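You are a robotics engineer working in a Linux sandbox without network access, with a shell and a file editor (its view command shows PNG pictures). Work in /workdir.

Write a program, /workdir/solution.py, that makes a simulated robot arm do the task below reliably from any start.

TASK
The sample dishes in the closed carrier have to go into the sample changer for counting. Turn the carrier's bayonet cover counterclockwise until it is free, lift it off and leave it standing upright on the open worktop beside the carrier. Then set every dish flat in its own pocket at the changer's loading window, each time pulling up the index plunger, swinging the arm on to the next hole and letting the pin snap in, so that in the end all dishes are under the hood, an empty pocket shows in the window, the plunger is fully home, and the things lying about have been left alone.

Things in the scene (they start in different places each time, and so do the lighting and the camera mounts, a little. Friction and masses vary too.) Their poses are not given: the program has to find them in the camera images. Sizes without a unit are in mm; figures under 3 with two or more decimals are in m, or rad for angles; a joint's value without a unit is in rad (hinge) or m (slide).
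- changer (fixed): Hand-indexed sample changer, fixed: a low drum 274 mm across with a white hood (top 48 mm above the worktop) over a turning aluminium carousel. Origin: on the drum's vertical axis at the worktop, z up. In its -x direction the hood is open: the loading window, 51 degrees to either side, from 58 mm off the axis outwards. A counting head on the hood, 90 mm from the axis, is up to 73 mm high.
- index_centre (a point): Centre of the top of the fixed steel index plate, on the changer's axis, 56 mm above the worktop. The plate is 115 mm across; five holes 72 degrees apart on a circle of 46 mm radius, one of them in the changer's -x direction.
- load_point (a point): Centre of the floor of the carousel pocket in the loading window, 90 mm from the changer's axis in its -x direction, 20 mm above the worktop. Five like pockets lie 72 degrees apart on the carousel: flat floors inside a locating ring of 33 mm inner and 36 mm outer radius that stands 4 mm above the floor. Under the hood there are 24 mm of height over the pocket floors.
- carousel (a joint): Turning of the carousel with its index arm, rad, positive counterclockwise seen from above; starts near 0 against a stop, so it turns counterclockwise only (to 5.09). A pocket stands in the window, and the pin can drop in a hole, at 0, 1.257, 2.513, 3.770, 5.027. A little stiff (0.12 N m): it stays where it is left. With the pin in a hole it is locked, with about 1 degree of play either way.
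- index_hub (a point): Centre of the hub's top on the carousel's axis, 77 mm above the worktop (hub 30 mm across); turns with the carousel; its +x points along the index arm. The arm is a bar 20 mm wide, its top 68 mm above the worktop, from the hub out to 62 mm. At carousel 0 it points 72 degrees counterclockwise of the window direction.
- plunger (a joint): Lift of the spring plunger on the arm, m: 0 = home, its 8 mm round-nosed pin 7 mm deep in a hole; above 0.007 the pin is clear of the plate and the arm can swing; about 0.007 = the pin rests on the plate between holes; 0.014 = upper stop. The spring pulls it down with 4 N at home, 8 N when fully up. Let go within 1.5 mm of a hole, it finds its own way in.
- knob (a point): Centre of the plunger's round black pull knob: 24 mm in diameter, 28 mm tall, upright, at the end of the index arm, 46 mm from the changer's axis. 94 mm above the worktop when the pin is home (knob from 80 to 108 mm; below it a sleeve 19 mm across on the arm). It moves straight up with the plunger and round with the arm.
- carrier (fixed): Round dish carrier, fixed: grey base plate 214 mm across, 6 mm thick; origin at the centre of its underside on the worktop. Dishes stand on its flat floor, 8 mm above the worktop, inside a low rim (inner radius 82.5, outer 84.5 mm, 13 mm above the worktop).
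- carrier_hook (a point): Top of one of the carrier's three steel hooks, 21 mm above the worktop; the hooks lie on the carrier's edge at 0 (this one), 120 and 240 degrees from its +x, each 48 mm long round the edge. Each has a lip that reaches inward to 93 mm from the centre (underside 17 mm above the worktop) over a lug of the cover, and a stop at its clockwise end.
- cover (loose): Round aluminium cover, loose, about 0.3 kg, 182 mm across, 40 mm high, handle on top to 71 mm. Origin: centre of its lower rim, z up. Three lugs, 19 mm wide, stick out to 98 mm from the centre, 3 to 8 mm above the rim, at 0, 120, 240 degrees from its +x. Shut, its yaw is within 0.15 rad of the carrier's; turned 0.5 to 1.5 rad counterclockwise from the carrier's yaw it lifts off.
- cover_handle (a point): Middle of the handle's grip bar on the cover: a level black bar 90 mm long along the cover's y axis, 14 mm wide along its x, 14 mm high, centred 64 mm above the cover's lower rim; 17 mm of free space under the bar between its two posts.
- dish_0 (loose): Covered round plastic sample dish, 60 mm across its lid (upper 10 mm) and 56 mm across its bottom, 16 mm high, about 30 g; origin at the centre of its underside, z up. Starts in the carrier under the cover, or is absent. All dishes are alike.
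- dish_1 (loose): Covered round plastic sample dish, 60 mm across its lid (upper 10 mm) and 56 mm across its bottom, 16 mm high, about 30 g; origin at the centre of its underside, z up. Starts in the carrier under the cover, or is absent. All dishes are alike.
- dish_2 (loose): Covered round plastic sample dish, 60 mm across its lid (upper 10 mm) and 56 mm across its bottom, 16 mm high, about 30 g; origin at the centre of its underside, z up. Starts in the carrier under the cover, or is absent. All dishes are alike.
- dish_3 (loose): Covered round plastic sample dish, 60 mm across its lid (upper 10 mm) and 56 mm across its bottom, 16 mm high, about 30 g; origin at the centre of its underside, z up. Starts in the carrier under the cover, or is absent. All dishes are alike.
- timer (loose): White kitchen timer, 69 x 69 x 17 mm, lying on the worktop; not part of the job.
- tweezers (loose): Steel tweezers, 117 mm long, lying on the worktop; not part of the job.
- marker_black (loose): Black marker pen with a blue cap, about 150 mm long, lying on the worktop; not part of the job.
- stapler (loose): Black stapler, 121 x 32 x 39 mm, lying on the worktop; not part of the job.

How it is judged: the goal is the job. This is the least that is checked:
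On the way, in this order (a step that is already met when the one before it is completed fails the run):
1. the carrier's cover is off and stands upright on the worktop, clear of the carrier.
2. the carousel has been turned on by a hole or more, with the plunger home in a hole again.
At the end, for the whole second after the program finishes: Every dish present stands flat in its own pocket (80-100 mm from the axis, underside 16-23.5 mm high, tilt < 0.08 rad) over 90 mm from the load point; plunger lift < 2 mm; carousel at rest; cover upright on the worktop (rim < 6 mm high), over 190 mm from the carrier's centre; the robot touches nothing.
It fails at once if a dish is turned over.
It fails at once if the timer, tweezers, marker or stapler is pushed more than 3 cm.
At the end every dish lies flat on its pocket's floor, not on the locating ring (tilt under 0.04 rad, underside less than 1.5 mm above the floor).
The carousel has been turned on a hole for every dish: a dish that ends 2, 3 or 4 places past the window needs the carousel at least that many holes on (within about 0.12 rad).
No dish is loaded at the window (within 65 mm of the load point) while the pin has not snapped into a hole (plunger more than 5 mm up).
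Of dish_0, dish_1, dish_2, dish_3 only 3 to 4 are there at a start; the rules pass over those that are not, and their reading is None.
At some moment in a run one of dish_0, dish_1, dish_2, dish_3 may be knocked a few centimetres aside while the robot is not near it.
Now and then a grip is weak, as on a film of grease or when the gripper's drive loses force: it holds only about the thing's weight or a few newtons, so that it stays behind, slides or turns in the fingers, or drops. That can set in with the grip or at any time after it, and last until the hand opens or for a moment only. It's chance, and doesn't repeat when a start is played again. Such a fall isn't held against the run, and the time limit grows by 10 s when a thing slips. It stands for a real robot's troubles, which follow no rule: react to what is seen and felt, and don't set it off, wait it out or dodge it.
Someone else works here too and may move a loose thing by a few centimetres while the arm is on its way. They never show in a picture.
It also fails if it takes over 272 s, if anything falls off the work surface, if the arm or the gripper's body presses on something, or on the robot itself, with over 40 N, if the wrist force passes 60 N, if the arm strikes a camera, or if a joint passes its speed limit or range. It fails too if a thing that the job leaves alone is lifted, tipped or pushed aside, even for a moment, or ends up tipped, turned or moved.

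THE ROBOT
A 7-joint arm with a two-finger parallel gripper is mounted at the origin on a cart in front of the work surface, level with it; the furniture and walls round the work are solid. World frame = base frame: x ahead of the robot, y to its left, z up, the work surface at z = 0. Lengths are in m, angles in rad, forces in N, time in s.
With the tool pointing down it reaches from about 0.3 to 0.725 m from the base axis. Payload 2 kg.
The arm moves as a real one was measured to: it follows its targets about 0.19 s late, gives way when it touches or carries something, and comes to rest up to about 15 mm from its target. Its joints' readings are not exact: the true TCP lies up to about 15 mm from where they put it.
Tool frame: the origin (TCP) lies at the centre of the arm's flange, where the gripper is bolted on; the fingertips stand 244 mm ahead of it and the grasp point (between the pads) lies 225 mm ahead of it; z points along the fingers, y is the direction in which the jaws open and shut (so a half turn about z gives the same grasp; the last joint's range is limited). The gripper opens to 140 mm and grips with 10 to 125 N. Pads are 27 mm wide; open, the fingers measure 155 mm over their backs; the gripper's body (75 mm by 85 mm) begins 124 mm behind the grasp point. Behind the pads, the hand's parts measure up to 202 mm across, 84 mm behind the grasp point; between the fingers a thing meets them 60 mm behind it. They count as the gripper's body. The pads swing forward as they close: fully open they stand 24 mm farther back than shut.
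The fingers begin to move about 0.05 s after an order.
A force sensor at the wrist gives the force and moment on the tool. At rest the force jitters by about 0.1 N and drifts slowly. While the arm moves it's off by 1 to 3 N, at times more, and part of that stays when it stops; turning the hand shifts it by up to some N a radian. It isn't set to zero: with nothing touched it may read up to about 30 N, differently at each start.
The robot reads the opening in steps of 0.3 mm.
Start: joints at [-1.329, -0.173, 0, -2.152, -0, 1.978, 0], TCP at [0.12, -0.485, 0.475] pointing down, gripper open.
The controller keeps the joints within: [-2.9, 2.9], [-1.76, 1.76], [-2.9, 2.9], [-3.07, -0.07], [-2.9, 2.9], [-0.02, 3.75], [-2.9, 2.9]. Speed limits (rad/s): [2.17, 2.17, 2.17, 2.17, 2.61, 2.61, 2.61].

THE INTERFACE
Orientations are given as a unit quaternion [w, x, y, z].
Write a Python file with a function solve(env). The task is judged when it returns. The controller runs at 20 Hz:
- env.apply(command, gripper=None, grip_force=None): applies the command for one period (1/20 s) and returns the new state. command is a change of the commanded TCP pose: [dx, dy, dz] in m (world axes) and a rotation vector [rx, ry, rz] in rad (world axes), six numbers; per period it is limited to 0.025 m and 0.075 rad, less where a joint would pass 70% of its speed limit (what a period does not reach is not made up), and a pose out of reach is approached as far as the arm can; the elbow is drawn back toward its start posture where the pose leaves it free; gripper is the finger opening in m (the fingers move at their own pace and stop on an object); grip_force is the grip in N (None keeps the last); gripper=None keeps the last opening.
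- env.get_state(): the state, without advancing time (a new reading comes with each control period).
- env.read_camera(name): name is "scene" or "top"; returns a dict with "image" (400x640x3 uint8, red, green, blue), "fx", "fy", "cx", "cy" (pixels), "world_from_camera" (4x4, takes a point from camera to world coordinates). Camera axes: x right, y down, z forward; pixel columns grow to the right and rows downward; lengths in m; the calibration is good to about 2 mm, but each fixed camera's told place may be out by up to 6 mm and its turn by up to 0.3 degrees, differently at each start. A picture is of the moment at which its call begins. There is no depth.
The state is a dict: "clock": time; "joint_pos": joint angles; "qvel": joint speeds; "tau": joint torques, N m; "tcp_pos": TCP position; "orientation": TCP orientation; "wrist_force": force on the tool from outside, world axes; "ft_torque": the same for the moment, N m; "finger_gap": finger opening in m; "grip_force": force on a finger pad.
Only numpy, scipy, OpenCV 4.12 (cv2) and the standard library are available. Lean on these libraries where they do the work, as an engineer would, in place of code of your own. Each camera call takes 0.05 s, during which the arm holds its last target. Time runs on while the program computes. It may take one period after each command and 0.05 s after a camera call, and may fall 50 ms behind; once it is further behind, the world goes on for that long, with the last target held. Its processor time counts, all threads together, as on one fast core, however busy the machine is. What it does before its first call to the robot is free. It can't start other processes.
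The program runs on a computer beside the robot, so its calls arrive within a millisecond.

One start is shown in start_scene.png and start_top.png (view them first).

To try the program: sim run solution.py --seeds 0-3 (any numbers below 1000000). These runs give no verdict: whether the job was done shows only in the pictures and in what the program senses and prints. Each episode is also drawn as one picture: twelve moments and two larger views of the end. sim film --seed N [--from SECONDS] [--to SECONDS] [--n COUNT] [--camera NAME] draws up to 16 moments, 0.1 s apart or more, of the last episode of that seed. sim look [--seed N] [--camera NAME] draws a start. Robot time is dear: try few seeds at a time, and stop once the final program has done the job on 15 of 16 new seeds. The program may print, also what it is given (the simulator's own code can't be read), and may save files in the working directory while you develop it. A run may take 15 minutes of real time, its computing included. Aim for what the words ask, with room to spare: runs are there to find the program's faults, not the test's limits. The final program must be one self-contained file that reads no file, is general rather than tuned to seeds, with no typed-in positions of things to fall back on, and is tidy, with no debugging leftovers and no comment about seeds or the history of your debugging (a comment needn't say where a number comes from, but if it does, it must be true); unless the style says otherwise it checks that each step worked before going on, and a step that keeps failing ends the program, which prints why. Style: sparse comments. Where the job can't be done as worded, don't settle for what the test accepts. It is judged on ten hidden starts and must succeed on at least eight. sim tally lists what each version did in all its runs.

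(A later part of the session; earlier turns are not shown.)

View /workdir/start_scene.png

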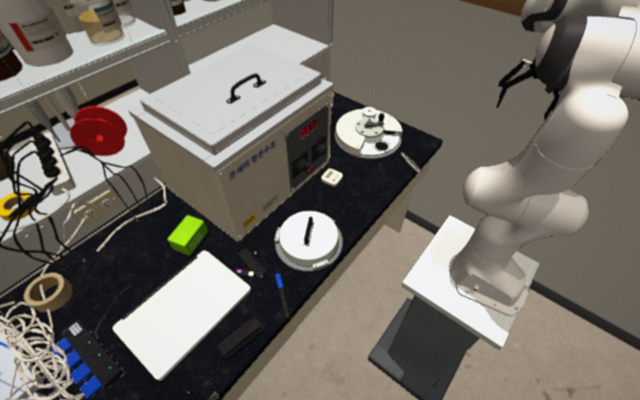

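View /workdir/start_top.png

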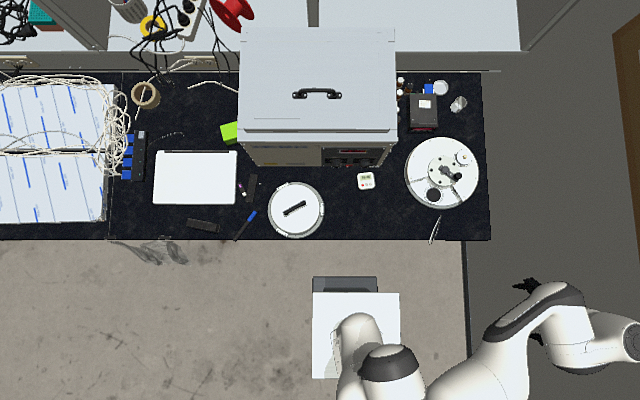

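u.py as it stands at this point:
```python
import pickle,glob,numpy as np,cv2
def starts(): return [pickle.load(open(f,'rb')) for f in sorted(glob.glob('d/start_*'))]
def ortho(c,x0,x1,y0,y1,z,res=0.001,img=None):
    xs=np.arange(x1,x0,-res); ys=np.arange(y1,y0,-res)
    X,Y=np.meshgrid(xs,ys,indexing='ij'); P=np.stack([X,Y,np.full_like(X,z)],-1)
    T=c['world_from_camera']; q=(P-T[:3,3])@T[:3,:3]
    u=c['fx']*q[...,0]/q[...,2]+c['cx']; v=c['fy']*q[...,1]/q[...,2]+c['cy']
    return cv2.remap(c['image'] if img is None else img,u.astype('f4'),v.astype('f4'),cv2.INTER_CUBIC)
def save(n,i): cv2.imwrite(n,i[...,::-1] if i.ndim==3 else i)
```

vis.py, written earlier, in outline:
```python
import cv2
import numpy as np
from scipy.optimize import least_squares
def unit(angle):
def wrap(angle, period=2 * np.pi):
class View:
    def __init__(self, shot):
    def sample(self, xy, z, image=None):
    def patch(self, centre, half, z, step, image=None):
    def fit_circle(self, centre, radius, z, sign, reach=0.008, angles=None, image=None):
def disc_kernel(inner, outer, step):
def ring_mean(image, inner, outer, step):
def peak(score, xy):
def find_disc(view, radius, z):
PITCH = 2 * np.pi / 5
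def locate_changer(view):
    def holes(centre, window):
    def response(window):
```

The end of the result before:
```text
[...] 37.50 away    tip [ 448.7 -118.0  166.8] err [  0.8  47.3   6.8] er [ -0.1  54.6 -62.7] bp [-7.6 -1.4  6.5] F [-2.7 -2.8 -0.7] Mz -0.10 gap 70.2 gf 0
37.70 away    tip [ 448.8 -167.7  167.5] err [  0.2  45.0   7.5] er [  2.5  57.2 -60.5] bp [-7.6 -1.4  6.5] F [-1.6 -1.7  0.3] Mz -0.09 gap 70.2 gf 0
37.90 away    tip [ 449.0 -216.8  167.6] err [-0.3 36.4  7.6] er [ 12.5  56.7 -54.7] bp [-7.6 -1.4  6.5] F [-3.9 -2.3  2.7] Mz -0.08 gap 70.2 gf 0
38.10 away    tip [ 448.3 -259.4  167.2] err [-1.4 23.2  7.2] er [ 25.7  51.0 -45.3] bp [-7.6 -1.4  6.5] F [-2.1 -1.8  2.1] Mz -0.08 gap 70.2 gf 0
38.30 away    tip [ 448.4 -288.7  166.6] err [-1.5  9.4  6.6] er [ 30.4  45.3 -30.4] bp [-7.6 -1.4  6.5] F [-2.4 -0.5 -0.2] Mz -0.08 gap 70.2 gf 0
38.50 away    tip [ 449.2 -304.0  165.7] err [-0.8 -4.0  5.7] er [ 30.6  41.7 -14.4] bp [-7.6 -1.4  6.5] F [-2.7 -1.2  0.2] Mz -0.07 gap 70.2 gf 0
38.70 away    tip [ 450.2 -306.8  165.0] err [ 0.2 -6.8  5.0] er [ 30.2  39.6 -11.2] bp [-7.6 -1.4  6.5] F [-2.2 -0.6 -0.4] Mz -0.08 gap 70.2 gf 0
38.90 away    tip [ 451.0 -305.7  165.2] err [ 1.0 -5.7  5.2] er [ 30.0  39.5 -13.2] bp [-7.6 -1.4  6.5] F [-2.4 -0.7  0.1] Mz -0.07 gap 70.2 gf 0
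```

```bash
cd /workdir; python3 -c "
from u import *
L,pics,b=pickle.load(open(sorted(glob.glob('d/e1_*'))[-1],'rb'))
r=[np.hstack([cv2.resize(p[0]['image'][100:270,240:510],None,fx=2.5,fy=2.5,interpolation=cv2.INTER_CUBIC)[:425],cv2.resize(p[1]['image'][100:290,250:420],(380,425),interpolation=cv2.INTER_CUBIC)]) for p in pics[1:]]
save('a.png',np.vstack([np.hstack(r[i:i+2]) for i in range(0,8,2)]))
p=pics[-1]
save('b.png',np.hstack([ortho(c,0.33,0.6,-0.1,0.38,0.024,0.0005) for c in p]))
"
```

View /workdir/a.png

View /workdir/b.png

View /workdir/pics/film_13_0.png

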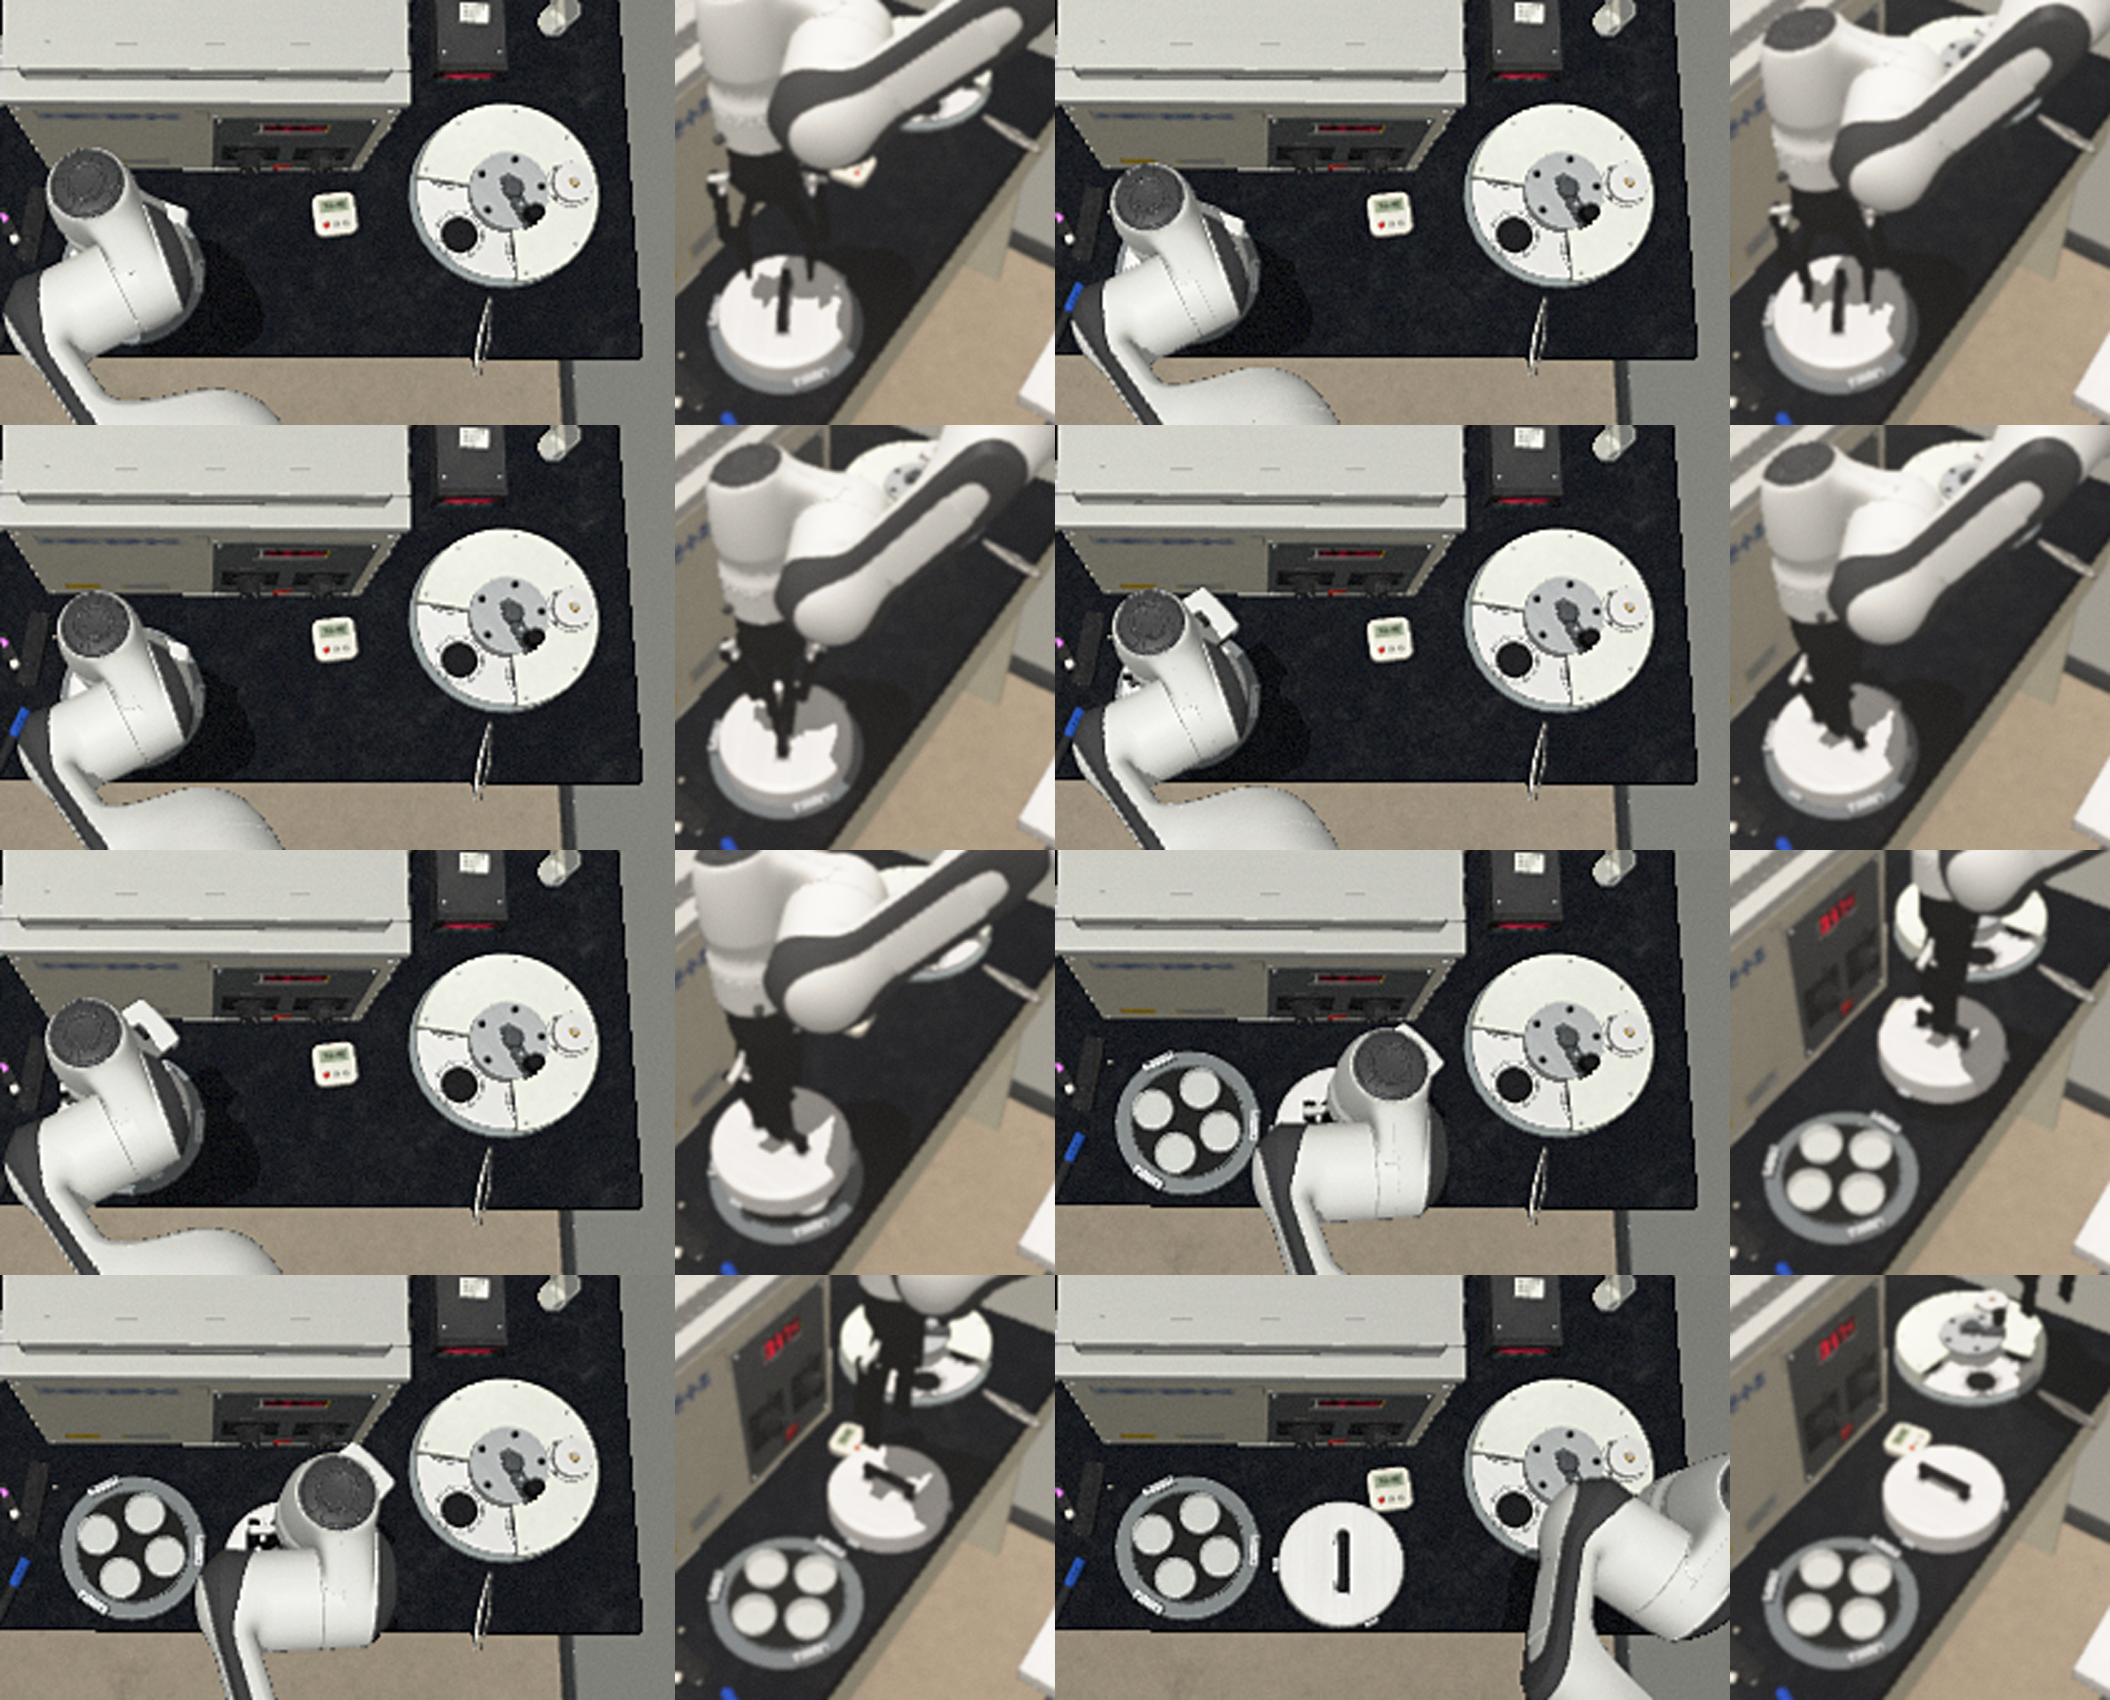

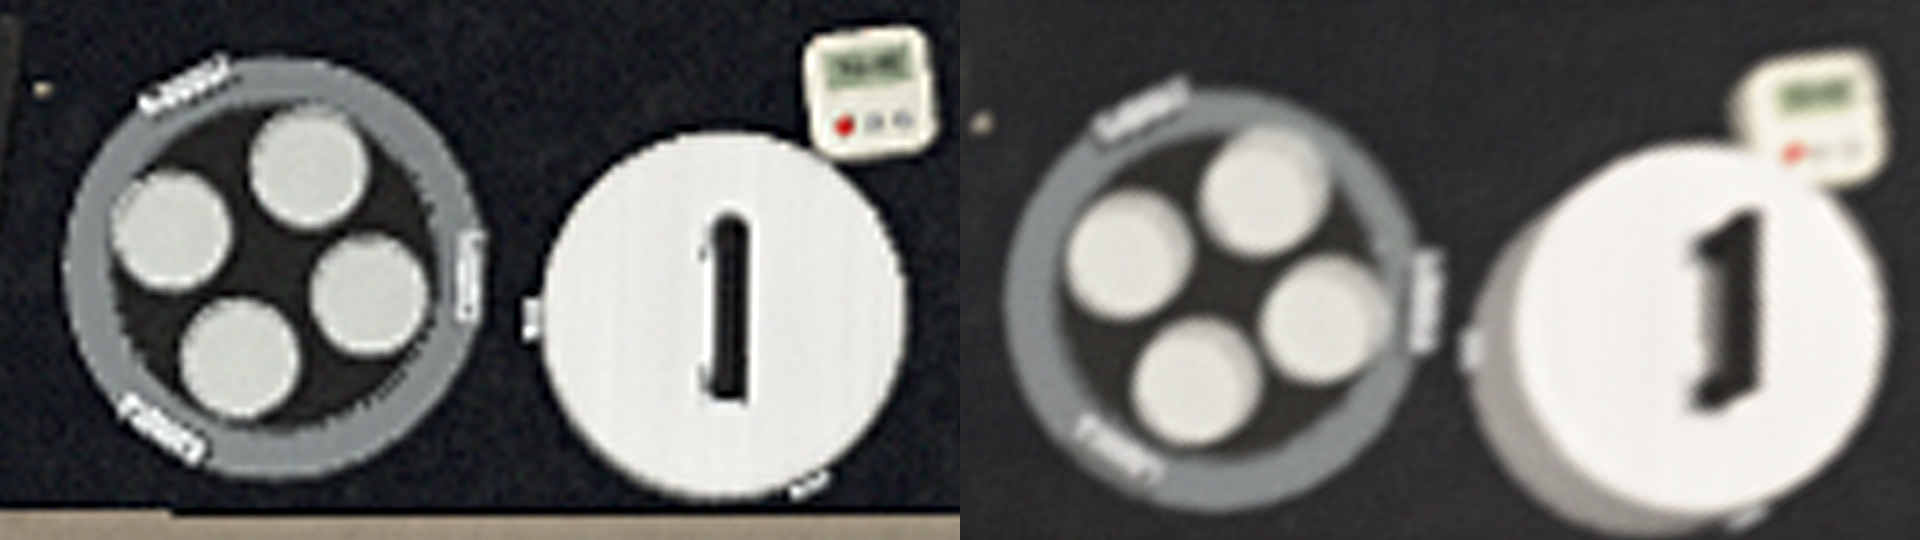

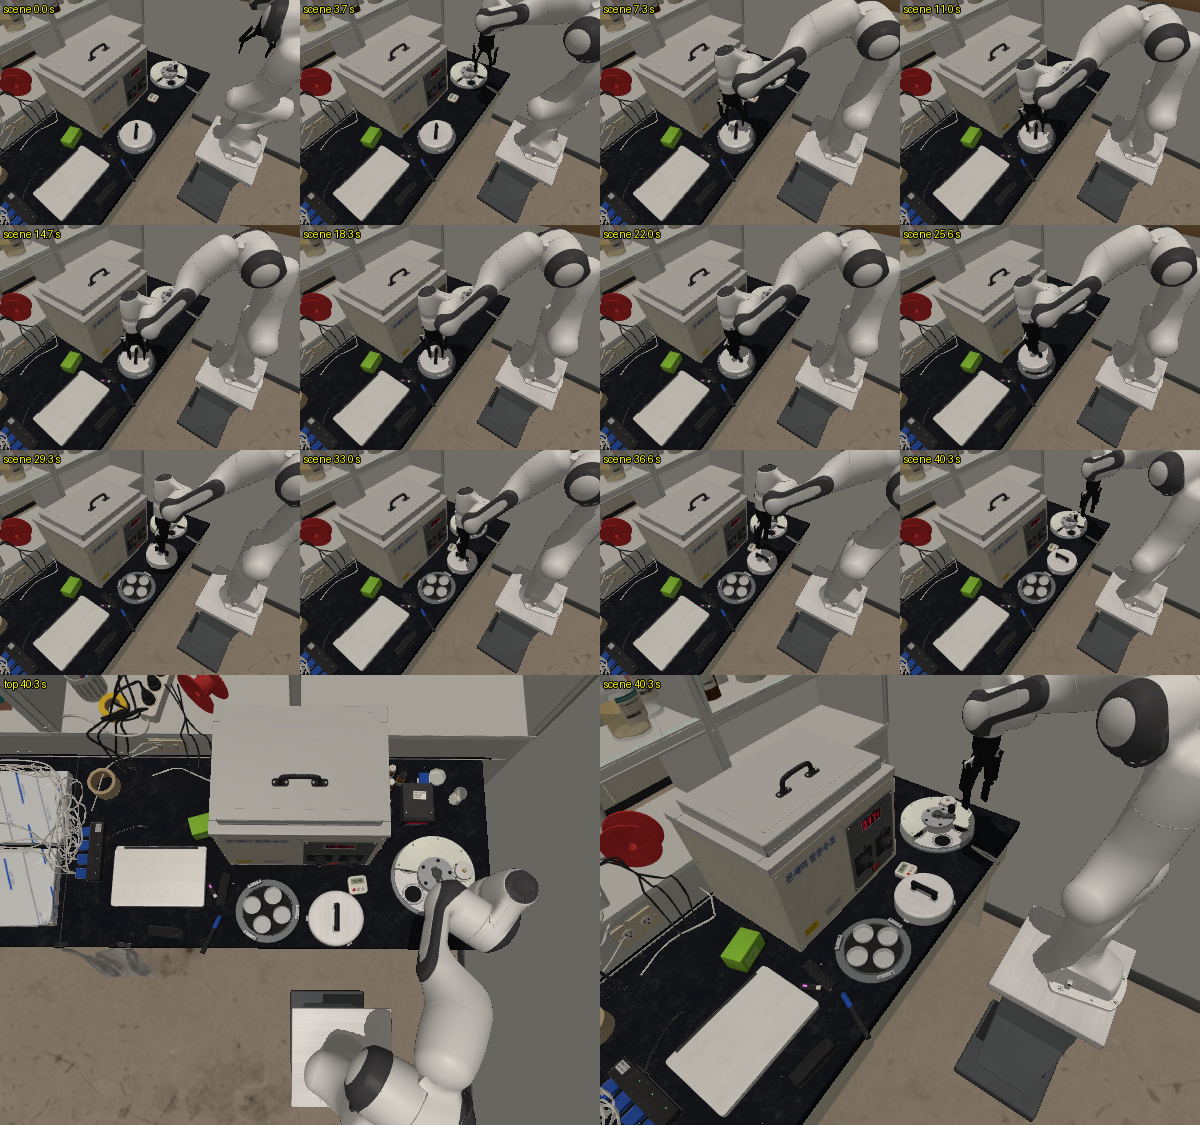

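```bash
cd /workdir; cat > t2.py <<'E'
from u import *
from vis import *
from scipy import ndimage as nd
np.set_printoptions(precision=3,suppress=True,linewidth=200)
out=[]
for s in starts():
    v=View(s['top'][0])
    k,_=find_disc(v,0.107,0.01);b=v.fit_circle(k,0.107,0.006,1,0.016)[0]
    st=0.002
    g,xy=v.patch(b,0.42,0.0,st)
    g=cv2.GaussianBlur(g,(0,0),1)
    r=np.linalg.norm(xy-b,axis=-1)
    base=np.median(g[(r>0.115)&(r<0.14)])
    free=g<base+18
    lab,n=nd.label(~free)
    floor=lab==lab[np.unravel_index(np.linalg.norm(xy-[0.25,0],axis=-1).argmin(),lab.shape)]
    d=nd.distance_transform_edt(free|(xy[...,0]<0.37))*st
    ed=nd.distance_transform_edt(free)*st
    row=[]
    for x in (0.40,0.41,0.42,0.43,0.44,0.45):
        m=(abs(xy[...,0]-x)<=0.001)&(xy[...,1]<b[1]); row.append((d*m).max())
    print(b,round(base),np.array(row),ed[xy[...,1]<b[1]].max().round(3),peak(ed*(xy[...,1]<b[1]),xy))
    out.append((free*255).astype('u1')[::-1,::-1][80:300])
save('a.png',np.vstack([np.hstack(out[i:i+4]) for i in range(0,12,4)]))
E
python3 t2.py
```

View /workdir/a.png

```text
[0.446 0.217] 28 [0.113 0.103 0.095 0.087 0.081 0.076] 0.088 [0.426 0.017]
[0.469 0.245] 28 [0.147 0.137 0.127 0.118 0.108 0.099] 0.102 [ 0.447 -0.153]
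[0.458 0.196] 29 [0.114 0.105 0.097 0.09  0.084 0.078] 0.086 [0.436 0.004]
[0.468 0.203] 29 [0.127 0.118 0.11  0.103 0.096 0.089] 0.096 [ 0.44  -0.001]
[0.453 0.208] 30 [0.117 0.109 0.101 0.092 0.087 0.082] 0.094 [ 0.429 -0.088]
[0.441 0.207] 30 [0.127 0.117 0.109 0.101 0.094 0.088] 0.096 [0.437 0.001]
[0.471 0.223] 49 [0.131 0.123 0.114 0.106 0.099 0.094] 0.098 [ 0.441 -0.113]
[0.469 0.247] 27 [0.161 0.151 0.141 0.132 0.122 0.113] 0.108 [ 0.455 -0.143]
[0.466 0.206] 28 [0.121 0.113 0.106 0.099 0.092 0.085] 0.095 [0.436 0.002]
[0.451 0.242] 26 [0.134 0.126 0.119 0.112 0.106 0.1  ] 0.1 [0.445 0.03 ]
[0.456 0.192] 54 [0.131 0.123 0.114 0.106 0.098 0.091] 0.098 [ 0.44  -0.134]
[0.449 0.198] 26 [0.117 0.108 0.1   0.092 0.084 0.078] 0.093 [ 0.427 -0.114]
```

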